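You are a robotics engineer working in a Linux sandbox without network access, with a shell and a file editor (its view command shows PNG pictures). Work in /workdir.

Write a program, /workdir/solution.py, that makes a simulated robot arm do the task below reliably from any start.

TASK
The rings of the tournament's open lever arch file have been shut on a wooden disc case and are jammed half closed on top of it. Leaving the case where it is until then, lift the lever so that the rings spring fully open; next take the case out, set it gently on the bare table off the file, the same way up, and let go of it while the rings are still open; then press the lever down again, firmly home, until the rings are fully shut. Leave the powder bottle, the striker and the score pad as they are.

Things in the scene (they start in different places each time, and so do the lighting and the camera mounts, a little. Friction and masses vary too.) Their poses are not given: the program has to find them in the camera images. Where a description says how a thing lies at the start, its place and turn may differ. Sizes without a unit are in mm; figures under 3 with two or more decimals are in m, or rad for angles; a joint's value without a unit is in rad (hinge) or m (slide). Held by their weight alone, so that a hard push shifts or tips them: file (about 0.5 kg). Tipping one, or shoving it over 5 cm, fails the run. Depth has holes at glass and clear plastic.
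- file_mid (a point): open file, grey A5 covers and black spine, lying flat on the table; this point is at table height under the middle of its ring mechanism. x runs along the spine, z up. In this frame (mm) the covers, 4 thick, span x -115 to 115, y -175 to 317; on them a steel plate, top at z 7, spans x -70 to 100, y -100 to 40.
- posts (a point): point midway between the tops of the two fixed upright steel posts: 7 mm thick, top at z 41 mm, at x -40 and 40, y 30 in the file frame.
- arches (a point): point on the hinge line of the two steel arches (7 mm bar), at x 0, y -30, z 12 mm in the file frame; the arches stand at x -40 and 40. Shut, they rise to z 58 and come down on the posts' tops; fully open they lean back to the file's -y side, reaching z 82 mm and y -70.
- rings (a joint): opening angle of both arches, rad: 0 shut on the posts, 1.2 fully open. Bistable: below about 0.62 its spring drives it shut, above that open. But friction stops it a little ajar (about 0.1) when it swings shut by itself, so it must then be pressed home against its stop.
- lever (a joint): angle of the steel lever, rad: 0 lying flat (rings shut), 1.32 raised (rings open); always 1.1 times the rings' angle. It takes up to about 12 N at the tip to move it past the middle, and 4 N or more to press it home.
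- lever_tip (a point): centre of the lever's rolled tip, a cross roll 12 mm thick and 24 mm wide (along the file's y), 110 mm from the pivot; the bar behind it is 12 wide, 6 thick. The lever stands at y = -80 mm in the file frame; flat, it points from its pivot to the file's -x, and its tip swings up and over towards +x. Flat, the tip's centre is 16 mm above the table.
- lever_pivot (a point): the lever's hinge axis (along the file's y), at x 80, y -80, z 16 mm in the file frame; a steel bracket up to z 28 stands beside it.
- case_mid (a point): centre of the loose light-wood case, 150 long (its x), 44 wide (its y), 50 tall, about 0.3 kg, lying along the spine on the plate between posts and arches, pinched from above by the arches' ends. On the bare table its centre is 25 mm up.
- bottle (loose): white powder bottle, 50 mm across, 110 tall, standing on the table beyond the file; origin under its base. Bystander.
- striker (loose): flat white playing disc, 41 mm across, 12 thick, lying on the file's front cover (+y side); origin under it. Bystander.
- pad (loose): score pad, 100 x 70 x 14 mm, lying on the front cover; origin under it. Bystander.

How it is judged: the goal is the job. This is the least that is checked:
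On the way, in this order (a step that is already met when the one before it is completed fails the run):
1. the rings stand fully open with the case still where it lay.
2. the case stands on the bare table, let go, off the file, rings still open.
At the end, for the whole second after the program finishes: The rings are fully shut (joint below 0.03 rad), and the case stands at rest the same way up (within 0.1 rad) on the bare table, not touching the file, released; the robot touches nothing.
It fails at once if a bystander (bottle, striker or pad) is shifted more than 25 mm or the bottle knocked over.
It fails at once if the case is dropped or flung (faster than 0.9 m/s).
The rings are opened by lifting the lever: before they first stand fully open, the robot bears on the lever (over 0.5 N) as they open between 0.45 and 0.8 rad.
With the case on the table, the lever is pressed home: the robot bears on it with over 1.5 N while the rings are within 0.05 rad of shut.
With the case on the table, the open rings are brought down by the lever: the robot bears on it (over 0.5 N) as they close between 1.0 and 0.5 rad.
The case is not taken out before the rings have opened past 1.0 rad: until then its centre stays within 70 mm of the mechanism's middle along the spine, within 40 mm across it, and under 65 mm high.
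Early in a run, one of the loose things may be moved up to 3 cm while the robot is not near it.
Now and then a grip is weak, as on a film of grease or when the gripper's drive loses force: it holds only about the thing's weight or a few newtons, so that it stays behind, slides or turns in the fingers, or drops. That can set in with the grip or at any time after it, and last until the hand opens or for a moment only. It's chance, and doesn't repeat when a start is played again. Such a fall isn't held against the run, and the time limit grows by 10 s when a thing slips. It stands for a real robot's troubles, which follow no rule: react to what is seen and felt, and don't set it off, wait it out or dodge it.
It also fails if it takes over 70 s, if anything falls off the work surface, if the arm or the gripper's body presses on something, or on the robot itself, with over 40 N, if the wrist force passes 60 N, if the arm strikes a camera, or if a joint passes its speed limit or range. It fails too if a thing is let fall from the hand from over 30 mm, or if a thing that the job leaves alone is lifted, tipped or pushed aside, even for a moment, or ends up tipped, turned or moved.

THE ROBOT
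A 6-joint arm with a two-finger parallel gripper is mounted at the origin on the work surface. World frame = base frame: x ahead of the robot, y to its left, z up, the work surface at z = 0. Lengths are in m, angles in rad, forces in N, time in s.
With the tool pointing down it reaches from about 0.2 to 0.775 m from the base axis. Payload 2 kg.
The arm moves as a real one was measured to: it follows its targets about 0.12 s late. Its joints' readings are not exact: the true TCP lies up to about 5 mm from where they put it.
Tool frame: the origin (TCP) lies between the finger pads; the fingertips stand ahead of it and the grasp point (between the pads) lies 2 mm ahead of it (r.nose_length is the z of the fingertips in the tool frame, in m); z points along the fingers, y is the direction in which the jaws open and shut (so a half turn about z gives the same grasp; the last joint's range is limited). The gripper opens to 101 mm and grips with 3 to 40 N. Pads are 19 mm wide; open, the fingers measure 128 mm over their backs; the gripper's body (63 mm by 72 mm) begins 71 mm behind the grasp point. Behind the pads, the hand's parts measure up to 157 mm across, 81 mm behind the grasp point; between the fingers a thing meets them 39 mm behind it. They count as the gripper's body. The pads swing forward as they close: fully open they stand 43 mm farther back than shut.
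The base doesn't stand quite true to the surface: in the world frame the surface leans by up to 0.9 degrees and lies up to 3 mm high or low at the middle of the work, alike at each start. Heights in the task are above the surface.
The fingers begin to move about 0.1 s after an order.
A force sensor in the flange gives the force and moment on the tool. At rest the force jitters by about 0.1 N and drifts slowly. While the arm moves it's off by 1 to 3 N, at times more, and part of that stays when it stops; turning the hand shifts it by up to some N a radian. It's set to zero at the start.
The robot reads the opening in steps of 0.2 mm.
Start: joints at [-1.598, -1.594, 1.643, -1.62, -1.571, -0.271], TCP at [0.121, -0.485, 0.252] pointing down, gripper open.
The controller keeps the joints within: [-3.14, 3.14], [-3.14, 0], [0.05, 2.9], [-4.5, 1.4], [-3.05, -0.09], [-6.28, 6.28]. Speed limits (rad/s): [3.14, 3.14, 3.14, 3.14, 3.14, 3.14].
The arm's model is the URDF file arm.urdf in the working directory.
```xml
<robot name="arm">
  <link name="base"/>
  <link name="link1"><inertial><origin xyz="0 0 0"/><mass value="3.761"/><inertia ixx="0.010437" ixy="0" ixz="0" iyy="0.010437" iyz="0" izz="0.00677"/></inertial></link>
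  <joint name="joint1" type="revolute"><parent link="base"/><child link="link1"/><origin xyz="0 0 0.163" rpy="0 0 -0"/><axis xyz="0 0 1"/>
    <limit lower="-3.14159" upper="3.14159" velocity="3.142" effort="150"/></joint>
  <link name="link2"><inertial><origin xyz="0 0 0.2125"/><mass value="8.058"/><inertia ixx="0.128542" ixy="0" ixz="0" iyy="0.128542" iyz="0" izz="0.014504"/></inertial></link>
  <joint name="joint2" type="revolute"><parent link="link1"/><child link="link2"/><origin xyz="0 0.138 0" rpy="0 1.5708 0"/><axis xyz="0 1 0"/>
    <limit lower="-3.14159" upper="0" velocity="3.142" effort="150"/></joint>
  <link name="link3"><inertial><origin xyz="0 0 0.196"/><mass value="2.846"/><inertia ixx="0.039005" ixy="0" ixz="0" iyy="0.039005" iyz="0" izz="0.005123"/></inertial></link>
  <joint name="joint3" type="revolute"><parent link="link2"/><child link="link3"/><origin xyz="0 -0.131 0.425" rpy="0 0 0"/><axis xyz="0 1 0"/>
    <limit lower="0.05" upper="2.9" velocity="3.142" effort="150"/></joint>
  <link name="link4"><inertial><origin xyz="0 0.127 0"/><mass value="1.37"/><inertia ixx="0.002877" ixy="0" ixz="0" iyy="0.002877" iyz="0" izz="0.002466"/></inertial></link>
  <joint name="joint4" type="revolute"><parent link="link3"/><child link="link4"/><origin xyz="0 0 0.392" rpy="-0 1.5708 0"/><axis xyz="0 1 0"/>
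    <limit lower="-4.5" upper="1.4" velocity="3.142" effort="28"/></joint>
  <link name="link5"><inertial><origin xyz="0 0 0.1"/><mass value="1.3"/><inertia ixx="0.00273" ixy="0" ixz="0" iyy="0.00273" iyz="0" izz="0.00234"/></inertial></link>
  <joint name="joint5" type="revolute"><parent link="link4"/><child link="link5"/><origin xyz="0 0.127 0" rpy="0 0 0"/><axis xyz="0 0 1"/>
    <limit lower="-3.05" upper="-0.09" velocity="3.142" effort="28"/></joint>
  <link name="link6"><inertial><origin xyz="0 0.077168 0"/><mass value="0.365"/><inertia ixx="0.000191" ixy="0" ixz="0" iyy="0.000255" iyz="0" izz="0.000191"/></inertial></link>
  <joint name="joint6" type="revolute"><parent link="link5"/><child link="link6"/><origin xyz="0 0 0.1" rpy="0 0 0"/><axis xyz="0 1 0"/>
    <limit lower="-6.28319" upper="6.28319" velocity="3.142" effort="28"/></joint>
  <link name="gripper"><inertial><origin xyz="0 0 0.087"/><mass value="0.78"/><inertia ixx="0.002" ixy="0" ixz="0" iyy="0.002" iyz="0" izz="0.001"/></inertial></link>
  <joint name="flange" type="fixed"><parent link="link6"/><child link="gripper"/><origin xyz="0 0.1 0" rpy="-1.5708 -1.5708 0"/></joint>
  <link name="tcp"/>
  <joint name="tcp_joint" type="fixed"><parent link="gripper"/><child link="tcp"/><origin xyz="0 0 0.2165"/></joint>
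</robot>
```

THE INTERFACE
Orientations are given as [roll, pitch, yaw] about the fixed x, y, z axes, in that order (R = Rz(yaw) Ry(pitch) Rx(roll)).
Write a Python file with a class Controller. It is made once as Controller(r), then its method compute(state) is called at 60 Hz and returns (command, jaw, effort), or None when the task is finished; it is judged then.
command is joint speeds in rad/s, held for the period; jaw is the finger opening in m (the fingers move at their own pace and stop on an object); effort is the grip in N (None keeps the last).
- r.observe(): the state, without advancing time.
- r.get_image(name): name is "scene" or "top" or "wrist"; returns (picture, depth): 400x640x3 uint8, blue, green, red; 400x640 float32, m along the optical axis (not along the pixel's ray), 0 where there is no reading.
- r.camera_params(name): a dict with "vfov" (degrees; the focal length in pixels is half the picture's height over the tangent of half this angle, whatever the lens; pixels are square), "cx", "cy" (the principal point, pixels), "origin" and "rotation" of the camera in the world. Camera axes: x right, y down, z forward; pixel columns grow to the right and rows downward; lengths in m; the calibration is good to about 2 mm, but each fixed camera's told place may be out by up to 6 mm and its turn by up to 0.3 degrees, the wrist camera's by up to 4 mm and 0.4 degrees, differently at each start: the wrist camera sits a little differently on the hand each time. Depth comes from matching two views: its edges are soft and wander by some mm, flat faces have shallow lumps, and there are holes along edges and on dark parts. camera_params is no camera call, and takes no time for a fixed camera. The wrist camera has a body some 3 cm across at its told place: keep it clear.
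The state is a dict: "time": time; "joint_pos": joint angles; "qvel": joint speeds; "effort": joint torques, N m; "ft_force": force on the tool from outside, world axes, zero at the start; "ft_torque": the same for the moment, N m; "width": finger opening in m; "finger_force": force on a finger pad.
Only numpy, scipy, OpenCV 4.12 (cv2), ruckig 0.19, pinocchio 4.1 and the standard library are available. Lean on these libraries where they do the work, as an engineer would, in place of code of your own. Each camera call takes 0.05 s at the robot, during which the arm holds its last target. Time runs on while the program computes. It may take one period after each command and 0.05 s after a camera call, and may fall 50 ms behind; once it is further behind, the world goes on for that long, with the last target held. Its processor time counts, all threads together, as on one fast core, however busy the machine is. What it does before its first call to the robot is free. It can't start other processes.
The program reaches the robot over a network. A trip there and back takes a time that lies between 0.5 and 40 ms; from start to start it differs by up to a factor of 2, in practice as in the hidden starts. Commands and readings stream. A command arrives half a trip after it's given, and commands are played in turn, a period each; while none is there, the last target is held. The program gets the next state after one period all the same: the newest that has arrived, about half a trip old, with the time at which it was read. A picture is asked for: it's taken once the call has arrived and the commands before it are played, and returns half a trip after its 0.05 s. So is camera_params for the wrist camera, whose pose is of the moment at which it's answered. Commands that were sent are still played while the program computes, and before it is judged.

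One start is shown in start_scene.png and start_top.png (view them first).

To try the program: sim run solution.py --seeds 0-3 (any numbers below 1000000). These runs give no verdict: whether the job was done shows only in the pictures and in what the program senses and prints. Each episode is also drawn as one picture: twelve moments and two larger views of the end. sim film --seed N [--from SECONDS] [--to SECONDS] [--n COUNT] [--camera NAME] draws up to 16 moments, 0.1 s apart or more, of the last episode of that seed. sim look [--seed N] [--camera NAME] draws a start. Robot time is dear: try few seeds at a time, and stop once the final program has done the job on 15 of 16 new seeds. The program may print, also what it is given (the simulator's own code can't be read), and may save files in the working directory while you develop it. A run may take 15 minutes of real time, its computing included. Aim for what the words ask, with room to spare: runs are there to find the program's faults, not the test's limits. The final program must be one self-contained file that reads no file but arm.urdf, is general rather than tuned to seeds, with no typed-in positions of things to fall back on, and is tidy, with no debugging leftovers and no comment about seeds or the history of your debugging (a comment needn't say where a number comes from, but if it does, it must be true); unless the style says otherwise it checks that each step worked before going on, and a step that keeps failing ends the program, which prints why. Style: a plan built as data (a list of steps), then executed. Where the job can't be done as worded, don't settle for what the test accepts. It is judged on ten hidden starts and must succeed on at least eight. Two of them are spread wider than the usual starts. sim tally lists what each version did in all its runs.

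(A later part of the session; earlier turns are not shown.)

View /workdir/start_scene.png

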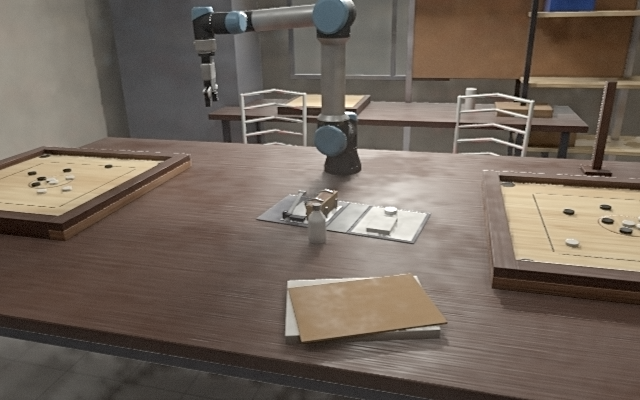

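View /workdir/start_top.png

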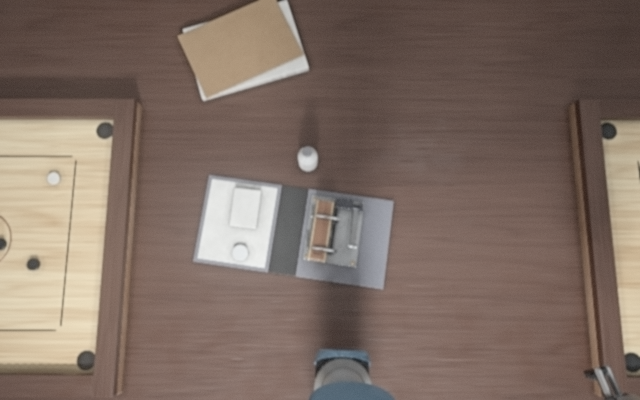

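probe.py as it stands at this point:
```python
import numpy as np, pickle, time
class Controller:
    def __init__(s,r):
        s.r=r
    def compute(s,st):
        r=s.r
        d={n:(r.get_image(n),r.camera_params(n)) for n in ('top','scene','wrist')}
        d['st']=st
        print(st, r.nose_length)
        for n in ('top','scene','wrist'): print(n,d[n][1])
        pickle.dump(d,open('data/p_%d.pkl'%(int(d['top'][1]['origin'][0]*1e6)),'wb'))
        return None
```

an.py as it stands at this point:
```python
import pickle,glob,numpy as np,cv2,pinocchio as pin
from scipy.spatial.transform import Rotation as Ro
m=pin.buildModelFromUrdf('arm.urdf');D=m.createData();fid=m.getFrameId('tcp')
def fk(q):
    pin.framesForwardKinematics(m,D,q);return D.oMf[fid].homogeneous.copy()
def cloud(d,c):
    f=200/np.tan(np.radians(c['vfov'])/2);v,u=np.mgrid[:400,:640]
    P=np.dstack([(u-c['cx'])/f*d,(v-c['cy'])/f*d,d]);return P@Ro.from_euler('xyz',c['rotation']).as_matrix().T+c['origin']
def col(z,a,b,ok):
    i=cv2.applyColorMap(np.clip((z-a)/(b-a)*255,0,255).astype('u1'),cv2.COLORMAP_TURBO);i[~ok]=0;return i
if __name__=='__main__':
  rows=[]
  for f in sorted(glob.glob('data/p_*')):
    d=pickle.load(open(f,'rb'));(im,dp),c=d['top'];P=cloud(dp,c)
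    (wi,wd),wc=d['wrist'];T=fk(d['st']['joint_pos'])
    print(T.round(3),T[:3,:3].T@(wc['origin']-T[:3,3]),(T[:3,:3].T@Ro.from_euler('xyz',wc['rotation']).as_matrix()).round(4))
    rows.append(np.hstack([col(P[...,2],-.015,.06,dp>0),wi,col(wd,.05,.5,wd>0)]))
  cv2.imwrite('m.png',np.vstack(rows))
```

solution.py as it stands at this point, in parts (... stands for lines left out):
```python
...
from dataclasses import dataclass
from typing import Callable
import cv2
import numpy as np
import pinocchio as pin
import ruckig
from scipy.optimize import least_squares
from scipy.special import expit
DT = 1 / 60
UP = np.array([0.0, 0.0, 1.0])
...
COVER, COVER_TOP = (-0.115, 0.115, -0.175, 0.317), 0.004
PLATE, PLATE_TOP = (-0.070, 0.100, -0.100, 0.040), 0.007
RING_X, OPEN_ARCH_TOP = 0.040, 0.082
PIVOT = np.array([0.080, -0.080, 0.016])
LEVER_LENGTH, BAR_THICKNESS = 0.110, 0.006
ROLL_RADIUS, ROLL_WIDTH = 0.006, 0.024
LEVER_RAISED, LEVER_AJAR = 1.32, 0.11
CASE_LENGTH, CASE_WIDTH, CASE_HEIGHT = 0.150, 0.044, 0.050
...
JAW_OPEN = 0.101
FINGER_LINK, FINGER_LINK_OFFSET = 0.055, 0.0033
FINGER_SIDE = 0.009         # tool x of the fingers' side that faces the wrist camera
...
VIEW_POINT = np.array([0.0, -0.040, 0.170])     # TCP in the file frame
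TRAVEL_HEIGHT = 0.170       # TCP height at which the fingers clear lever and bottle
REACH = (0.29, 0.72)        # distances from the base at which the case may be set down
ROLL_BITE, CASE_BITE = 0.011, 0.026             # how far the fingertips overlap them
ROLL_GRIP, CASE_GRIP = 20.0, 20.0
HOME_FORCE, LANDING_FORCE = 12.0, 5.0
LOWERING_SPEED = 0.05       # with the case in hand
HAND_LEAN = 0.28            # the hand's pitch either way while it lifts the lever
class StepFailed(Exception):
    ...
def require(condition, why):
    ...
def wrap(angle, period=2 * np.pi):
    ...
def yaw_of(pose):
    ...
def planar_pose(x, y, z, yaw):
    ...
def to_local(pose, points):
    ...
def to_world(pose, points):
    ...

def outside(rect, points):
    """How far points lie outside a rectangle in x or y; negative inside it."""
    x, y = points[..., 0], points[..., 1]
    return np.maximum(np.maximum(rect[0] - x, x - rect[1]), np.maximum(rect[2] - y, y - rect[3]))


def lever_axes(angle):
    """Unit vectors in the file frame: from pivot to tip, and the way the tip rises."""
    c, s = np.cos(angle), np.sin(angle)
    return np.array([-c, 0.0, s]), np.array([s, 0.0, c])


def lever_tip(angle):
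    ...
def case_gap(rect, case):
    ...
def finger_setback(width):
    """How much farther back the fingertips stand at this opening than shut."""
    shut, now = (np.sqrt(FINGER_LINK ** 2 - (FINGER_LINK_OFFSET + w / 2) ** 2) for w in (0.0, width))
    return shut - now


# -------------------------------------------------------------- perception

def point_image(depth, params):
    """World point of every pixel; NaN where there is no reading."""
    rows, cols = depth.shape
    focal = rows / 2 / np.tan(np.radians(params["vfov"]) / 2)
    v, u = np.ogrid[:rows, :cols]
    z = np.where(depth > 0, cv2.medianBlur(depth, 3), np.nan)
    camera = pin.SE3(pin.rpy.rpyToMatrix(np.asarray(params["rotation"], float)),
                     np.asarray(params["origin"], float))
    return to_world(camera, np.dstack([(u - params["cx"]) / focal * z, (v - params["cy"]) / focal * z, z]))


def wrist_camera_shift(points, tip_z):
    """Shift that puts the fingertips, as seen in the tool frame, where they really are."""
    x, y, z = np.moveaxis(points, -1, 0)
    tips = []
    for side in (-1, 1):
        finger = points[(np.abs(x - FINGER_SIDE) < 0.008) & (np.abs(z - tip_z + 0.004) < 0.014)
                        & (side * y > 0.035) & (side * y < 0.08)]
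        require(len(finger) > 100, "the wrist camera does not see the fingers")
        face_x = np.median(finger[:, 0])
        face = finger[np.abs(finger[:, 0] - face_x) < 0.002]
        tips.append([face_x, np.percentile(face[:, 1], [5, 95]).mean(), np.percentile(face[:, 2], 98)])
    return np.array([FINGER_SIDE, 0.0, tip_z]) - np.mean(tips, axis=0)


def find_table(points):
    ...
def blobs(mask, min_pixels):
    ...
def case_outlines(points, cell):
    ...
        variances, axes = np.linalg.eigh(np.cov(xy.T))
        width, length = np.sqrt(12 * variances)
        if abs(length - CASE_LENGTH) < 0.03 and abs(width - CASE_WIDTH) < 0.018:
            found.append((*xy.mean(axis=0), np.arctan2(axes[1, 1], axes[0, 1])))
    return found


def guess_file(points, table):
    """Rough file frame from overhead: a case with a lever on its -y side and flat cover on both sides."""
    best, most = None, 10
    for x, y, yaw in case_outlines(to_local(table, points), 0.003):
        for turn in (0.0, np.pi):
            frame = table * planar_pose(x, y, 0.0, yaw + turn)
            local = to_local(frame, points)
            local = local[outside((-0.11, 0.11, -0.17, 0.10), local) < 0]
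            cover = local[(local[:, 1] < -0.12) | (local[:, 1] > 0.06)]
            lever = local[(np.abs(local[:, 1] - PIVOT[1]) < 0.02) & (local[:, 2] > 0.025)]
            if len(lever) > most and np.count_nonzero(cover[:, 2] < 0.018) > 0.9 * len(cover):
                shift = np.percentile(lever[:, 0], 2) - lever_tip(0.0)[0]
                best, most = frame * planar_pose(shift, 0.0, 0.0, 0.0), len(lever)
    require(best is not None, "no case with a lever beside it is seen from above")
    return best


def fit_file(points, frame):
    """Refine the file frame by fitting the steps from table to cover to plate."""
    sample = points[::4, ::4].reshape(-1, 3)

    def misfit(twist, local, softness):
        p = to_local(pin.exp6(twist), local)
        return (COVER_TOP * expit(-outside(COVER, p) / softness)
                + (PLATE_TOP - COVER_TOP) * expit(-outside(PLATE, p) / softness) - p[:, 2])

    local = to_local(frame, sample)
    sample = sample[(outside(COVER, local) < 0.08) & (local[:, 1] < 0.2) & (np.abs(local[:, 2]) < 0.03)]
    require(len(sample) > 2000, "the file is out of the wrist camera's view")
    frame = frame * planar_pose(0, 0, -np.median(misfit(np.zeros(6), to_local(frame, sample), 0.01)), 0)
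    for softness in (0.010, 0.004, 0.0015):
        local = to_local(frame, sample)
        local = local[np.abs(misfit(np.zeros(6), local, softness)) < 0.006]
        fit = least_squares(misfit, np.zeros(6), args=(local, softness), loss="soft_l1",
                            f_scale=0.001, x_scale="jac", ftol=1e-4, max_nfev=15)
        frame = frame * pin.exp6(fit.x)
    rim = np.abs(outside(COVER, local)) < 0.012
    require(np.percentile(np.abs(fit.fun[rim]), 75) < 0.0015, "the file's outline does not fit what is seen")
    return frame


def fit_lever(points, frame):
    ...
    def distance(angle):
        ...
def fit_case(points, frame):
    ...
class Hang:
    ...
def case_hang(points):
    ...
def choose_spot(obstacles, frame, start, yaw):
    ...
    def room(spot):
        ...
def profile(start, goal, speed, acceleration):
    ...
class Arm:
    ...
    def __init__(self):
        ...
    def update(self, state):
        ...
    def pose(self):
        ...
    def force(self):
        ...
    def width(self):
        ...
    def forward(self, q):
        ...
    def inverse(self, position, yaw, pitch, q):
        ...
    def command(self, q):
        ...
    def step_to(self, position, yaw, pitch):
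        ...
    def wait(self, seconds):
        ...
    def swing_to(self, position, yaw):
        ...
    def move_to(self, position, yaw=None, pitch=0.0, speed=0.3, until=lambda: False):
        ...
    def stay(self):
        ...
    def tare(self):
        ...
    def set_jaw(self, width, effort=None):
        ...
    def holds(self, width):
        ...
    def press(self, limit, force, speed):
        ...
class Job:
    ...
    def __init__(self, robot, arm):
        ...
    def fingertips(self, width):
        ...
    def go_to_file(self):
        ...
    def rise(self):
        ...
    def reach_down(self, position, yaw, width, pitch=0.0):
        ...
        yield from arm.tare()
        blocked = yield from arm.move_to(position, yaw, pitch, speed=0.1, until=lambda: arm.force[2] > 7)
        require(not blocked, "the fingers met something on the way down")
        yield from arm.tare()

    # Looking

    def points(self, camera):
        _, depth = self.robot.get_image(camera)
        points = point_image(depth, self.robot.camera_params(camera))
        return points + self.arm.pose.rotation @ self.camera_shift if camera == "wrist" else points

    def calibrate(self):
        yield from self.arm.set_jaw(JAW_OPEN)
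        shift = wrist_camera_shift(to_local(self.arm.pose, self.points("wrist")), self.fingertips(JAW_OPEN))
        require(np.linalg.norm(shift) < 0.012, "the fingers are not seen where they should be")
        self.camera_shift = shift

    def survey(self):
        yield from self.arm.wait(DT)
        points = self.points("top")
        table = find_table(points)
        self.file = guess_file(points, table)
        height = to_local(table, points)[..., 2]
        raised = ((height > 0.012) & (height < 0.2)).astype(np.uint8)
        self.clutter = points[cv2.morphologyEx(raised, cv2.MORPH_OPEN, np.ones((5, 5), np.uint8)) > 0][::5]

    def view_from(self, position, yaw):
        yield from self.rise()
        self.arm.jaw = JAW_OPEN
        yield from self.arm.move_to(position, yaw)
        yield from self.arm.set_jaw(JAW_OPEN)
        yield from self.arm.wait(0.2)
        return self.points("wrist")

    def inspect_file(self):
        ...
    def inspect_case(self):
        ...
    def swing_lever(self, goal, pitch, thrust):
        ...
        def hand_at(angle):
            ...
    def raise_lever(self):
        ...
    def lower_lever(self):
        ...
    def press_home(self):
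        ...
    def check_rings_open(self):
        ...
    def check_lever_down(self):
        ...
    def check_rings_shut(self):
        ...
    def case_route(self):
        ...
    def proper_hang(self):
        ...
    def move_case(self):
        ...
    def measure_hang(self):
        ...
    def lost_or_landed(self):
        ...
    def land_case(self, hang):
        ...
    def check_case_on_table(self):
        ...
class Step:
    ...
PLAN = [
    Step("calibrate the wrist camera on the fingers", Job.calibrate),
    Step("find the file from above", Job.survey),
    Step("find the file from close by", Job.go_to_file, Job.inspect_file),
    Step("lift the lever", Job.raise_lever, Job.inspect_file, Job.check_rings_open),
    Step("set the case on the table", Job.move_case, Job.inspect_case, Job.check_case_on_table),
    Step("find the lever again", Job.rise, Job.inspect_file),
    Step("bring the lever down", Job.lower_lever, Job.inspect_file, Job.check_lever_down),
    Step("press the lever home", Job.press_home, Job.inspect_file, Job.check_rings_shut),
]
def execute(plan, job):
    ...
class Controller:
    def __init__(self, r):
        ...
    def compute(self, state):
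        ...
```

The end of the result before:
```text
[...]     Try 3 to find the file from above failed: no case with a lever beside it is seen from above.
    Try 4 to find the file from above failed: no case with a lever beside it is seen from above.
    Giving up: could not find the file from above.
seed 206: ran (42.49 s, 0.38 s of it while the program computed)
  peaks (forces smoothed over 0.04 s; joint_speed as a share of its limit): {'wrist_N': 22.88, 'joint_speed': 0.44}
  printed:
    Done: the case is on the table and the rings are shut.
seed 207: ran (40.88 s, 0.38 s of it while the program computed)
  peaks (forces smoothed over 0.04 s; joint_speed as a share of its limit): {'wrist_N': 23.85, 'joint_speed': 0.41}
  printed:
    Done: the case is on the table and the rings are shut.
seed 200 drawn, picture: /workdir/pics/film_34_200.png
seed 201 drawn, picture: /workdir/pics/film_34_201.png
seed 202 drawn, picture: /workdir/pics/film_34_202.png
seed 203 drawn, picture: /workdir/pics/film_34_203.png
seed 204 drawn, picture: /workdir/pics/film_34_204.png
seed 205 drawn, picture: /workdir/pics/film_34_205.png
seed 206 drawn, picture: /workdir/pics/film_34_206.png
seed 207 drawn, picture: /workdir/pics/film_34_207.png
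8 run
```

```bash
cd /workdir; sim run probe.py --seeds 205 >/dev/null; cat > dbg.py <<'E'
from solution import *
from an import col
import pickle,sys
d=pickle.load(open(sys.argv[1],'rb'));(im,dp),c=d['top'];P=point_image(dp,c);t=find_table(P);L=to_local(t,P)
print(t,case_outlines(L,.003))
cv2.imwrite('m.png',cv2.resize(np.hstack([im,col(np.nan_to_num(L[...,2]),-.01,.08,dp>0)]),None,fx=1.5,fy=1.5,interpolation=0))
E
python3 dbg.py $(ls -t data/p_* | head -1); ls -t data/p_* | head -1
```

View /workdir/m.png

```text
  R =
   0.999945 3.62708e-05  -0.0104907
          0    0.999994   0.0034574
  0.0104908  -0.0034572    0.999939
  p =          0          0 0.00491836
 [(np.float64(0.5753329694295245), np.float64(0.05502590255473017), np.float64(-2.913219047079245))]
data/p_366550.pkl
```

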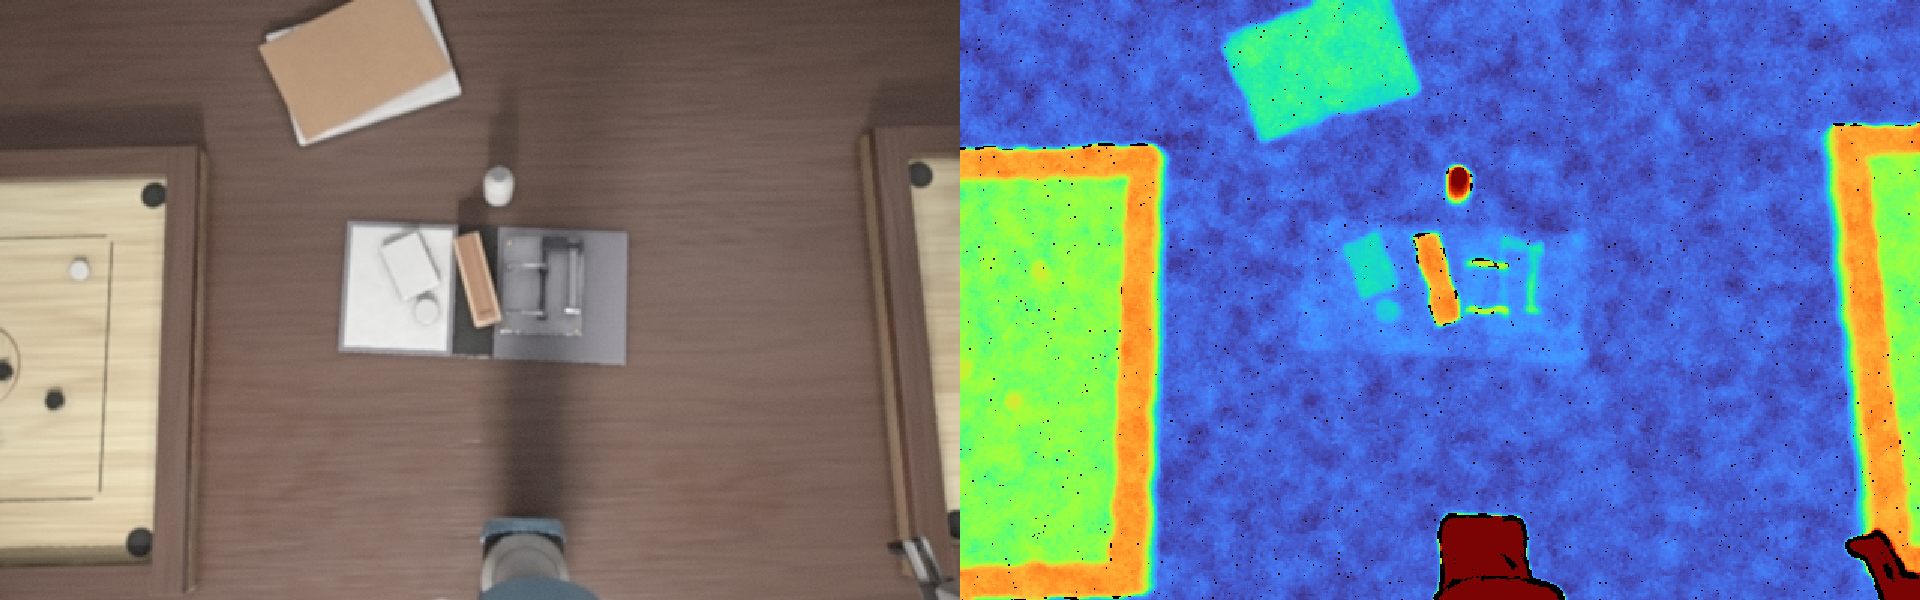

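```bash
cd /workdir; for s in 205 $(seq 1000 1062); do sim look --seed $s --camera top; done | cut -d' ' -f2 > l.txt; python3 -c "
import cv2,numpy as np
im=[cv2.imread(f)[80:320,190:450] for f in open('l.txt').read().split()]
cv2.imwrite('m.png',np.vstack([np.hstack(im[i:i+8]) for i in range(0,64,8)]))"
```

View /workdir/m.png

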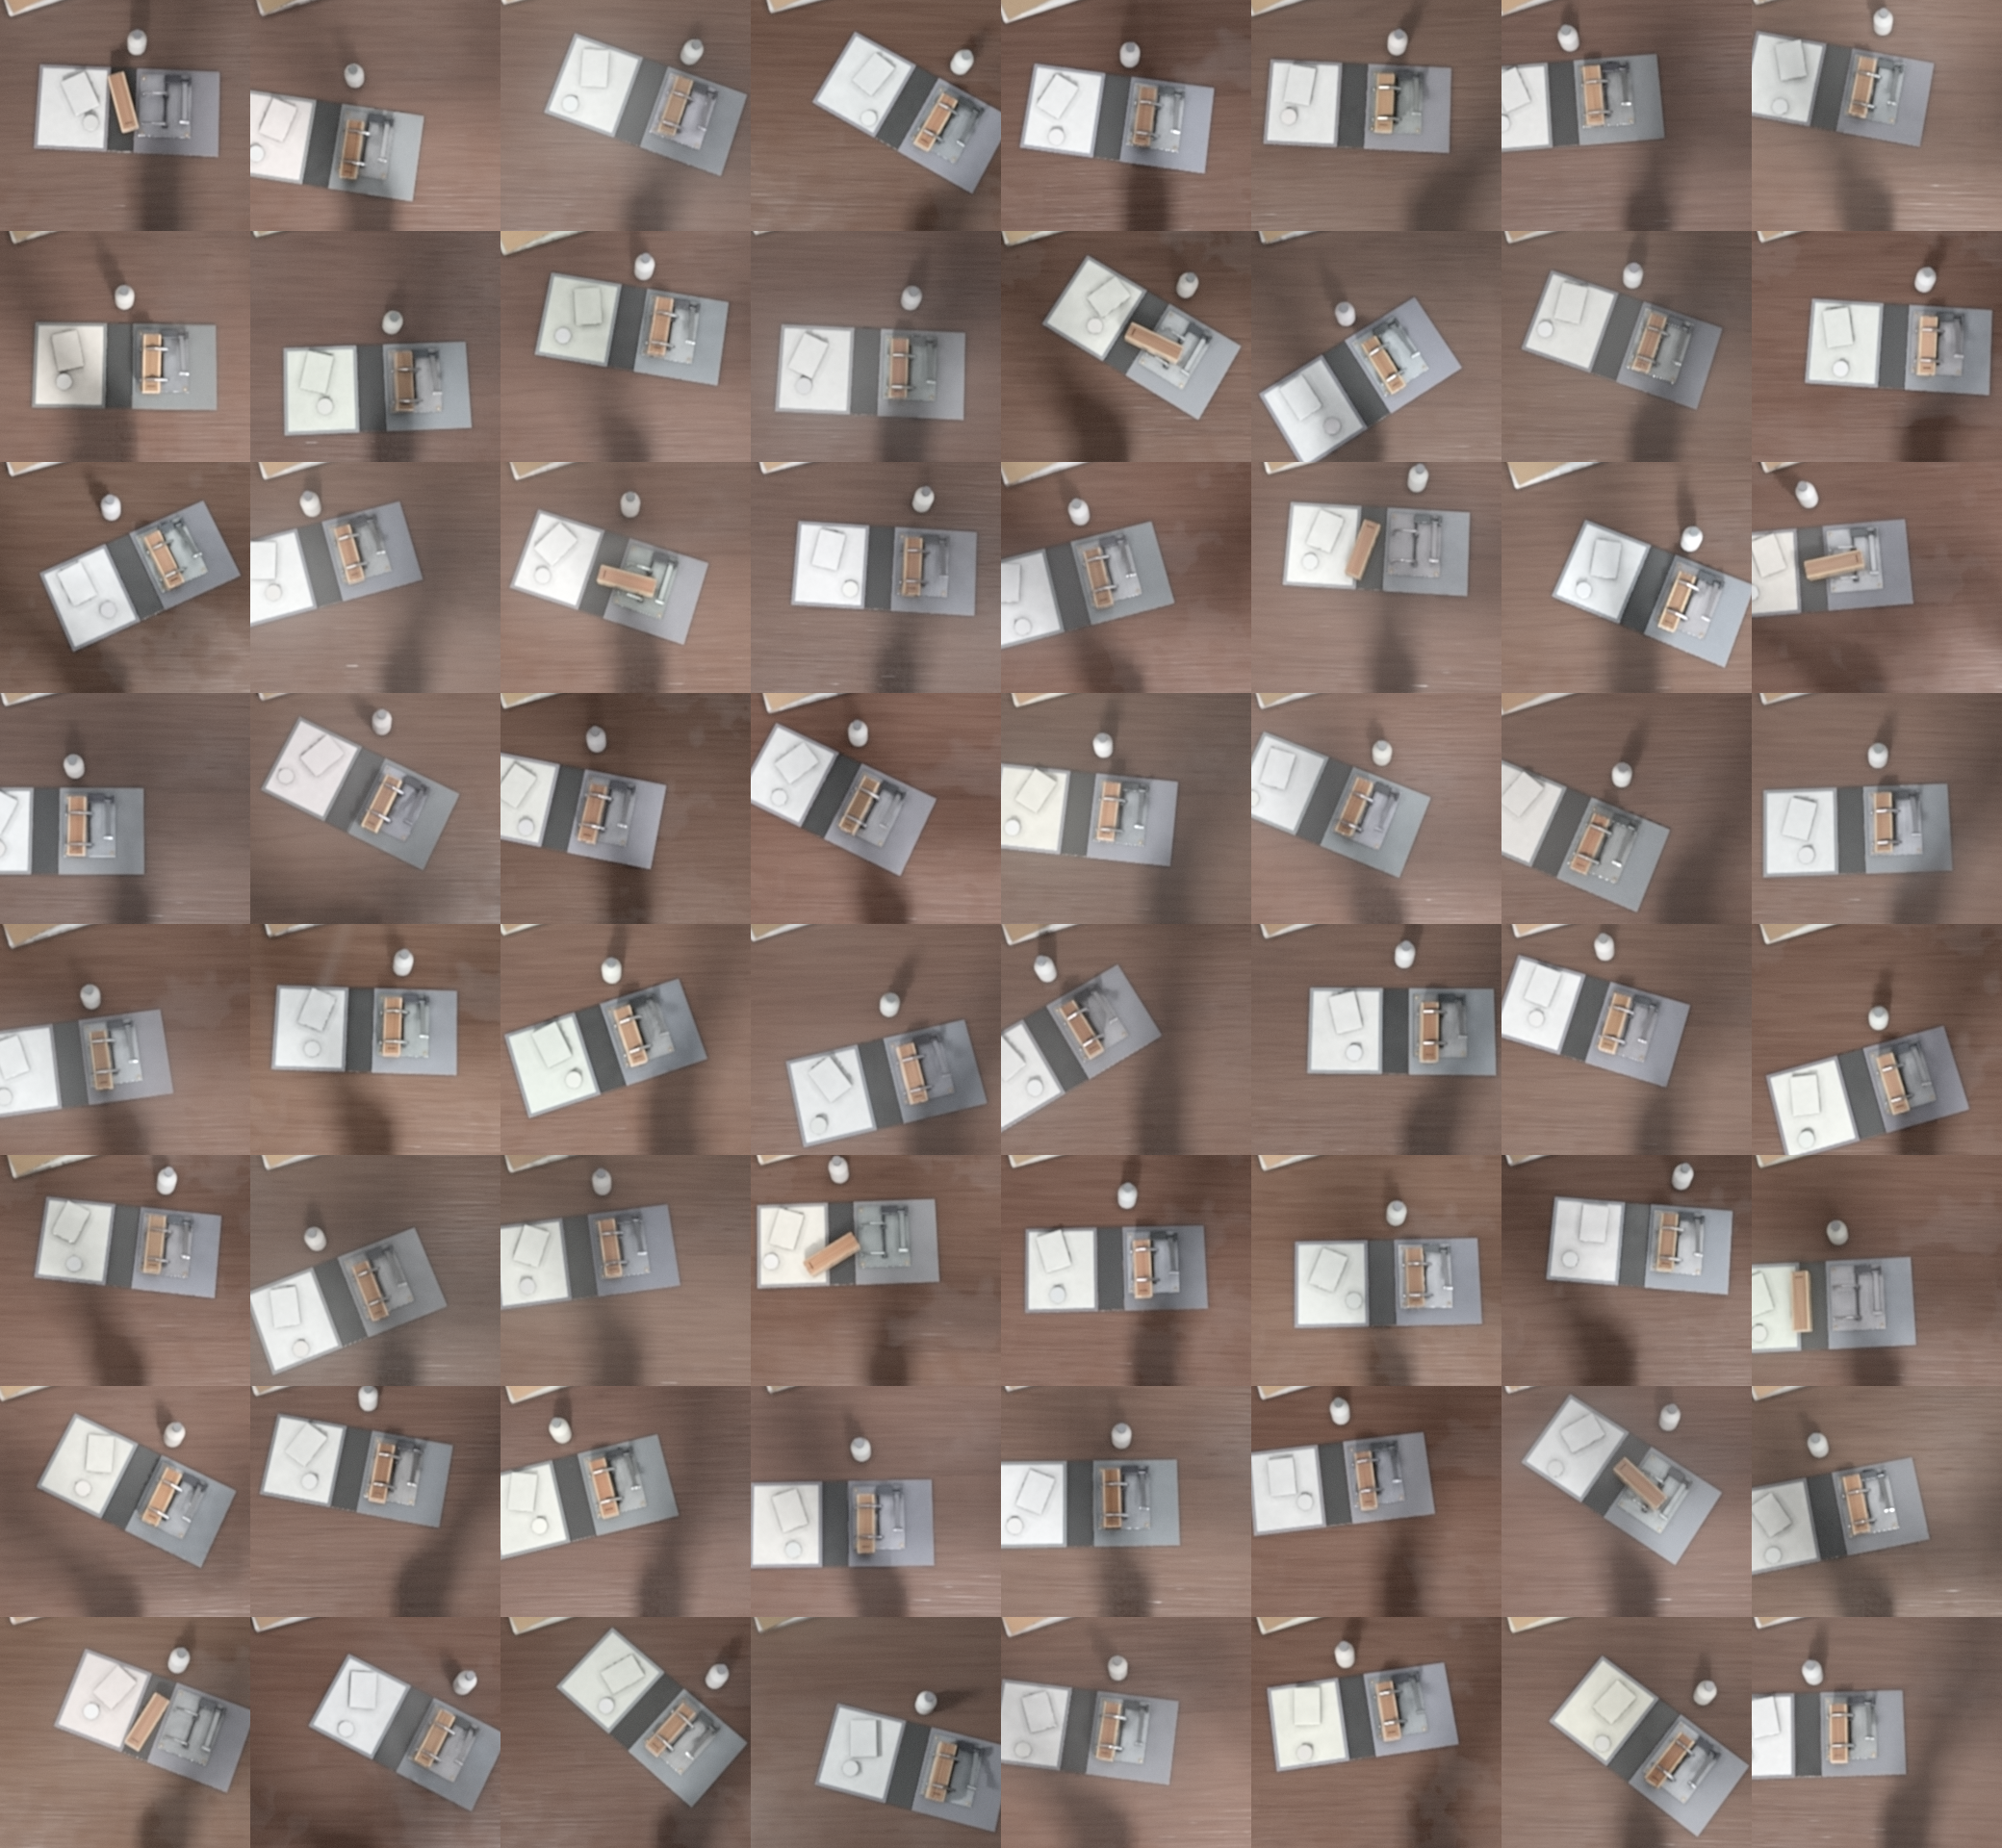

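```bash
cd /workdir; python3 - <<'E'
s=open('solution.py').read()
def rep(a,b):
    global s
    assert s.count(a)==1,a
    s=s.replace(a,b)
def between(a,b,new):
    global s
    i=s.index(a);j=s.index(b,i);s=s[:i]+new+s[j:]
between('def point_image','def wrist_camera_shift','''def camera_model(params, rows):
    """The camera's pose in the world, and its focal length in pixels."""
    pose = pin.SE3(pin.rpy.rpyToMatrix(np.asarray(params["rotation"], float)), np.asarray(params["origin"], float))
    return pose, rows / 2 / np.tan(np.radians(params["vfov"]) / 2)


def point_image(depth, params):
    """World point of every pixel; NaN where there is no reading."""
    camera, focal = camera_model(params, len(depth))
    v, u = np.ogrid[:depth.shape[0], :depth.shape[1]]
    z = np.where(depth > 0, cv2.medianBlur(depth, 3), np.nan)
    return to_world(camera, np.dstack([(u - params["cx"]) / focal * z, (v - params["cy"]) / focal * z, z]))


def colours_at(points, picture, params):
    """The picture's colour at each of a grid of world points."""
    camera, focal = camera_model(params, len(picture))
    local = to_local(camera, points)
    pixels = (focal * local[..., :2] / local[..., 2:] + [params["cx"], params["cy"]]).astype(np.float32)
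    return cv2.remap(picture, pixels, None, cv2.INTER_LINEAR, borderMode=cv2.BORDER_REPLICATE).astype(np.float32)


''')
rep('''def lever_axes''','''def grid_over(rect, cell):
    x, y = np.mgrid[rect[0]:rect[1] + cell / 2:cell, rect[2]:rect[3] + cell / 2:cell]
    return np.dstack([x, y, np.zeros_like(x)])


def lever_axes''')
between('def guess_file','def fit_file','''def guess_file(picture, params, table):
    """Rough file frame from overhead: the cover-sized rectangle that is greyest against the brown table.

    Its +y end is the brighter one, where the front cover is lined white.
    """
    cell, band = 0.005, 0.02
    ground = grid_over((0.0, 1.0, -0.7, 0.7), cell)
    blue, green, red = np.moveaxis(colours_at(to_world(table, ground), picture, params), -1, 0)
    brownness = (2 * red - green - blue) / (red + green + blue + 10)
    brownness = np.minimum(brownness / np.median(brownness), 1.0)
    middle = np.array([0.0, (COVER[2] + COVER[3]) / 2, 0.0])
    patch = grid_over((-0.3, 0.3, -0.3, 0.3), cell)

    def best_place(yaw):
        edge = outside(COVER, to_local(planar_pose(0.0, 0.0, 0.0, yaw), patch) + middle)
        outer, inner = (np.abs(edge - side * band / 2) < band / 2 for side in (1, -1))
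        contrast = cv2.filter2D(brownness, -1, outer / outer.sum() - inner / inner.sum())
        return contrast.max(), *ground.reshape(-1, 3)[contrast.argmax()], yaw

    contrast, x, y, z, yaw = max(best_place(yaw) for yaw in np.arange(0, np.pi, 0.05))
    require(contrast > 0.3, "the file is not seen from above")
    frames = [table * planar_pose(x, y, z, yaw + turn) * planar_pose(*-middle, 0.0) for turn in (0.0, np.pi)]
    far_end = grid_over((-0.09, 0.09, COVER[3] - 0.07, COVER[3] - 0.02), cell)
    return max(frames, key=lambda frame: colours_at(to_world(frame, far_end), picture, params).mean())


''')
between('    def points(self, camera)','    def calibrate','''    def wrist_points(self):
        _, depth = self.robot.get_image("wrist")
        return point_image(depth, self.robot.camera_params("wrist")) + self.arm.pose.rotation @ self.camera_shift

''')
s=s.replace('self.points("wrist")','self.wrist_points()')
rep('''        points = self.points("top")
''','''        picture, depth = self.robot.get_image("top")
        params = self.robot.camera_params("top")
        points = point_image(depth, params)
''')
rep('guess_file(points, table)','guess_file(picture, params, table)')
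open('solution.py','w').write(s)
E
cat > g.py <<'E'
import solution,pickle,glob,time
from solution import *
c=pickle.load(open('data/p_366550.pkl','rb'))['top'][1];t=pin.SE3.Identity();im=[];C=[]
import inspect
solution.require=lambda a,b:C.append(inspect.currentframe().f_back.f_locals['contrast'])
for f in open('l.txt').read().split():
    I=cv2.imread(f);t0=time.process_time();F=guess_file(I,c,t);dt=time.process_time()-t0
    cam,fo=camera_model(c,400)
    for r in(COVER,PLATE):
        p=to_local(cam,to_world(F,[[r[0],r[2],0],[r[1],r[2],0],[r[1],r[3],0],[r[0],r[3],0]]))
        cv2.polylines(I,[(fo*p[:,:2]/p[:,2:]+[c['cx'],c['cy']]).round().astype('i4')],1,(0,255,0))
    im.append(I[80:320,190:450])
print(np.sort(C).round(2),dt)
cv2.imwrite('m.png',np.vstack([np.hstack(im[i:i+8]) for i in range(0,64,8)]))
E
python3 g.py
(cat solution.py; echo "SNAP=0;PLAN=PLAN[:3]"; cat tail.py) > dev.py; for s in 1011 1017 1022 1053; do sim run dev.py --seeds $s | grep -v peaks; done
```

View /workdir/m.png

```text
[0.55 0.58 0.58 0.6  0.6  0.62 0.63 0.63 0.64 0.65 0.66 0.67 0.67 0.67
 0.67 0.68 0.68 0.7  0.71 0.71 0.72 0.72 0.73 0.73 0.73 0.73 0.74 0.75
 0.75 0.76 0.76 0.76 0.77 0.77 0.78 0.78 0.78 0.78 0.79 0.79 0.79 0.79
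 0.79 0.8  0.8  0.8  0.8  0.81 0.82 0.82 0.82 0.82 0.82 0.82 0.82 0.83
 0.83 0.83 0.84 0.84 0.85 0.85 0.86 0.87] 0.21764795999999897
seed 1011: ran (3.54 s, 0.33 s of it while the program computed)
  printed:
    shift [ 0.0008  0.     -0.0002] guess [ 0.5534 -0.0758  0.0018] -0.542
    2.1 file [ 0.5486 -0.0785  0.0056] -0.538 lever 0.100 case [-0.0065  0.0284  0.0574] [-0.001  0.001 -1.467]
    Done: the case is on the table and the rings are shut.
    log 341040
seed 1011 drawn, picture: /workdir/pics/film_36_1011.png
1 run
seed 1017: ran (3.64 s, 0.28 s of it while the program computed)
  printed:
    shift [-0.0029 -0.0022 -0.0017] guess [0.5362 0.0331 0.0016] -0.342
    2.2 file [0.5383 0.0336 0.0059] -0.323 lever 0.104 case [-0.0041  0.018   0.0572] [ 0.004  0.    -1.517]
    Done: the case is on the table and the rings are shut.
    log 351137
seed 1017 drawn, picture: /workdir/pics/film_37_1017.png
1 run
seed 1022: ran (3.82 s, 0.29 s of it while the program computed)
  printed:
    shift [-0.0006  0.0028 -0.0003] guess [0.5685 0.1491 0.001 ] 0.05
    2.4 file [0.5661 0.1486 0.0032] 0.059 lever 0.104 case [0.0001 0.0218 0.0576] [-0.002 -0.001 -1.447]
    Done: the case is on the table and the rings are shut.
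    log 344163
seed 1022 drawn, picture: /workdir/pics/film_38_1022.png
1 run
seed 1053: ran (3.61 s, 0.3 s of it while the program computed)
  printed:
    shift [ 0.0012  0.0019 -0.0017] guess [ 0.5554 -0.0039  0.0037] -0.592
    2.2 file [ 0.5566 -0.0062  0.0055] -0.599 lever 0.104 case [0.007  0.0171 0.0574] [-0.    -0.     1.394]
    Done: the case is on the table and the rings are shut.
    log 346491
seed 1053 drawn, picture: /workdir/pics/film_39_1053.png
1 run
```

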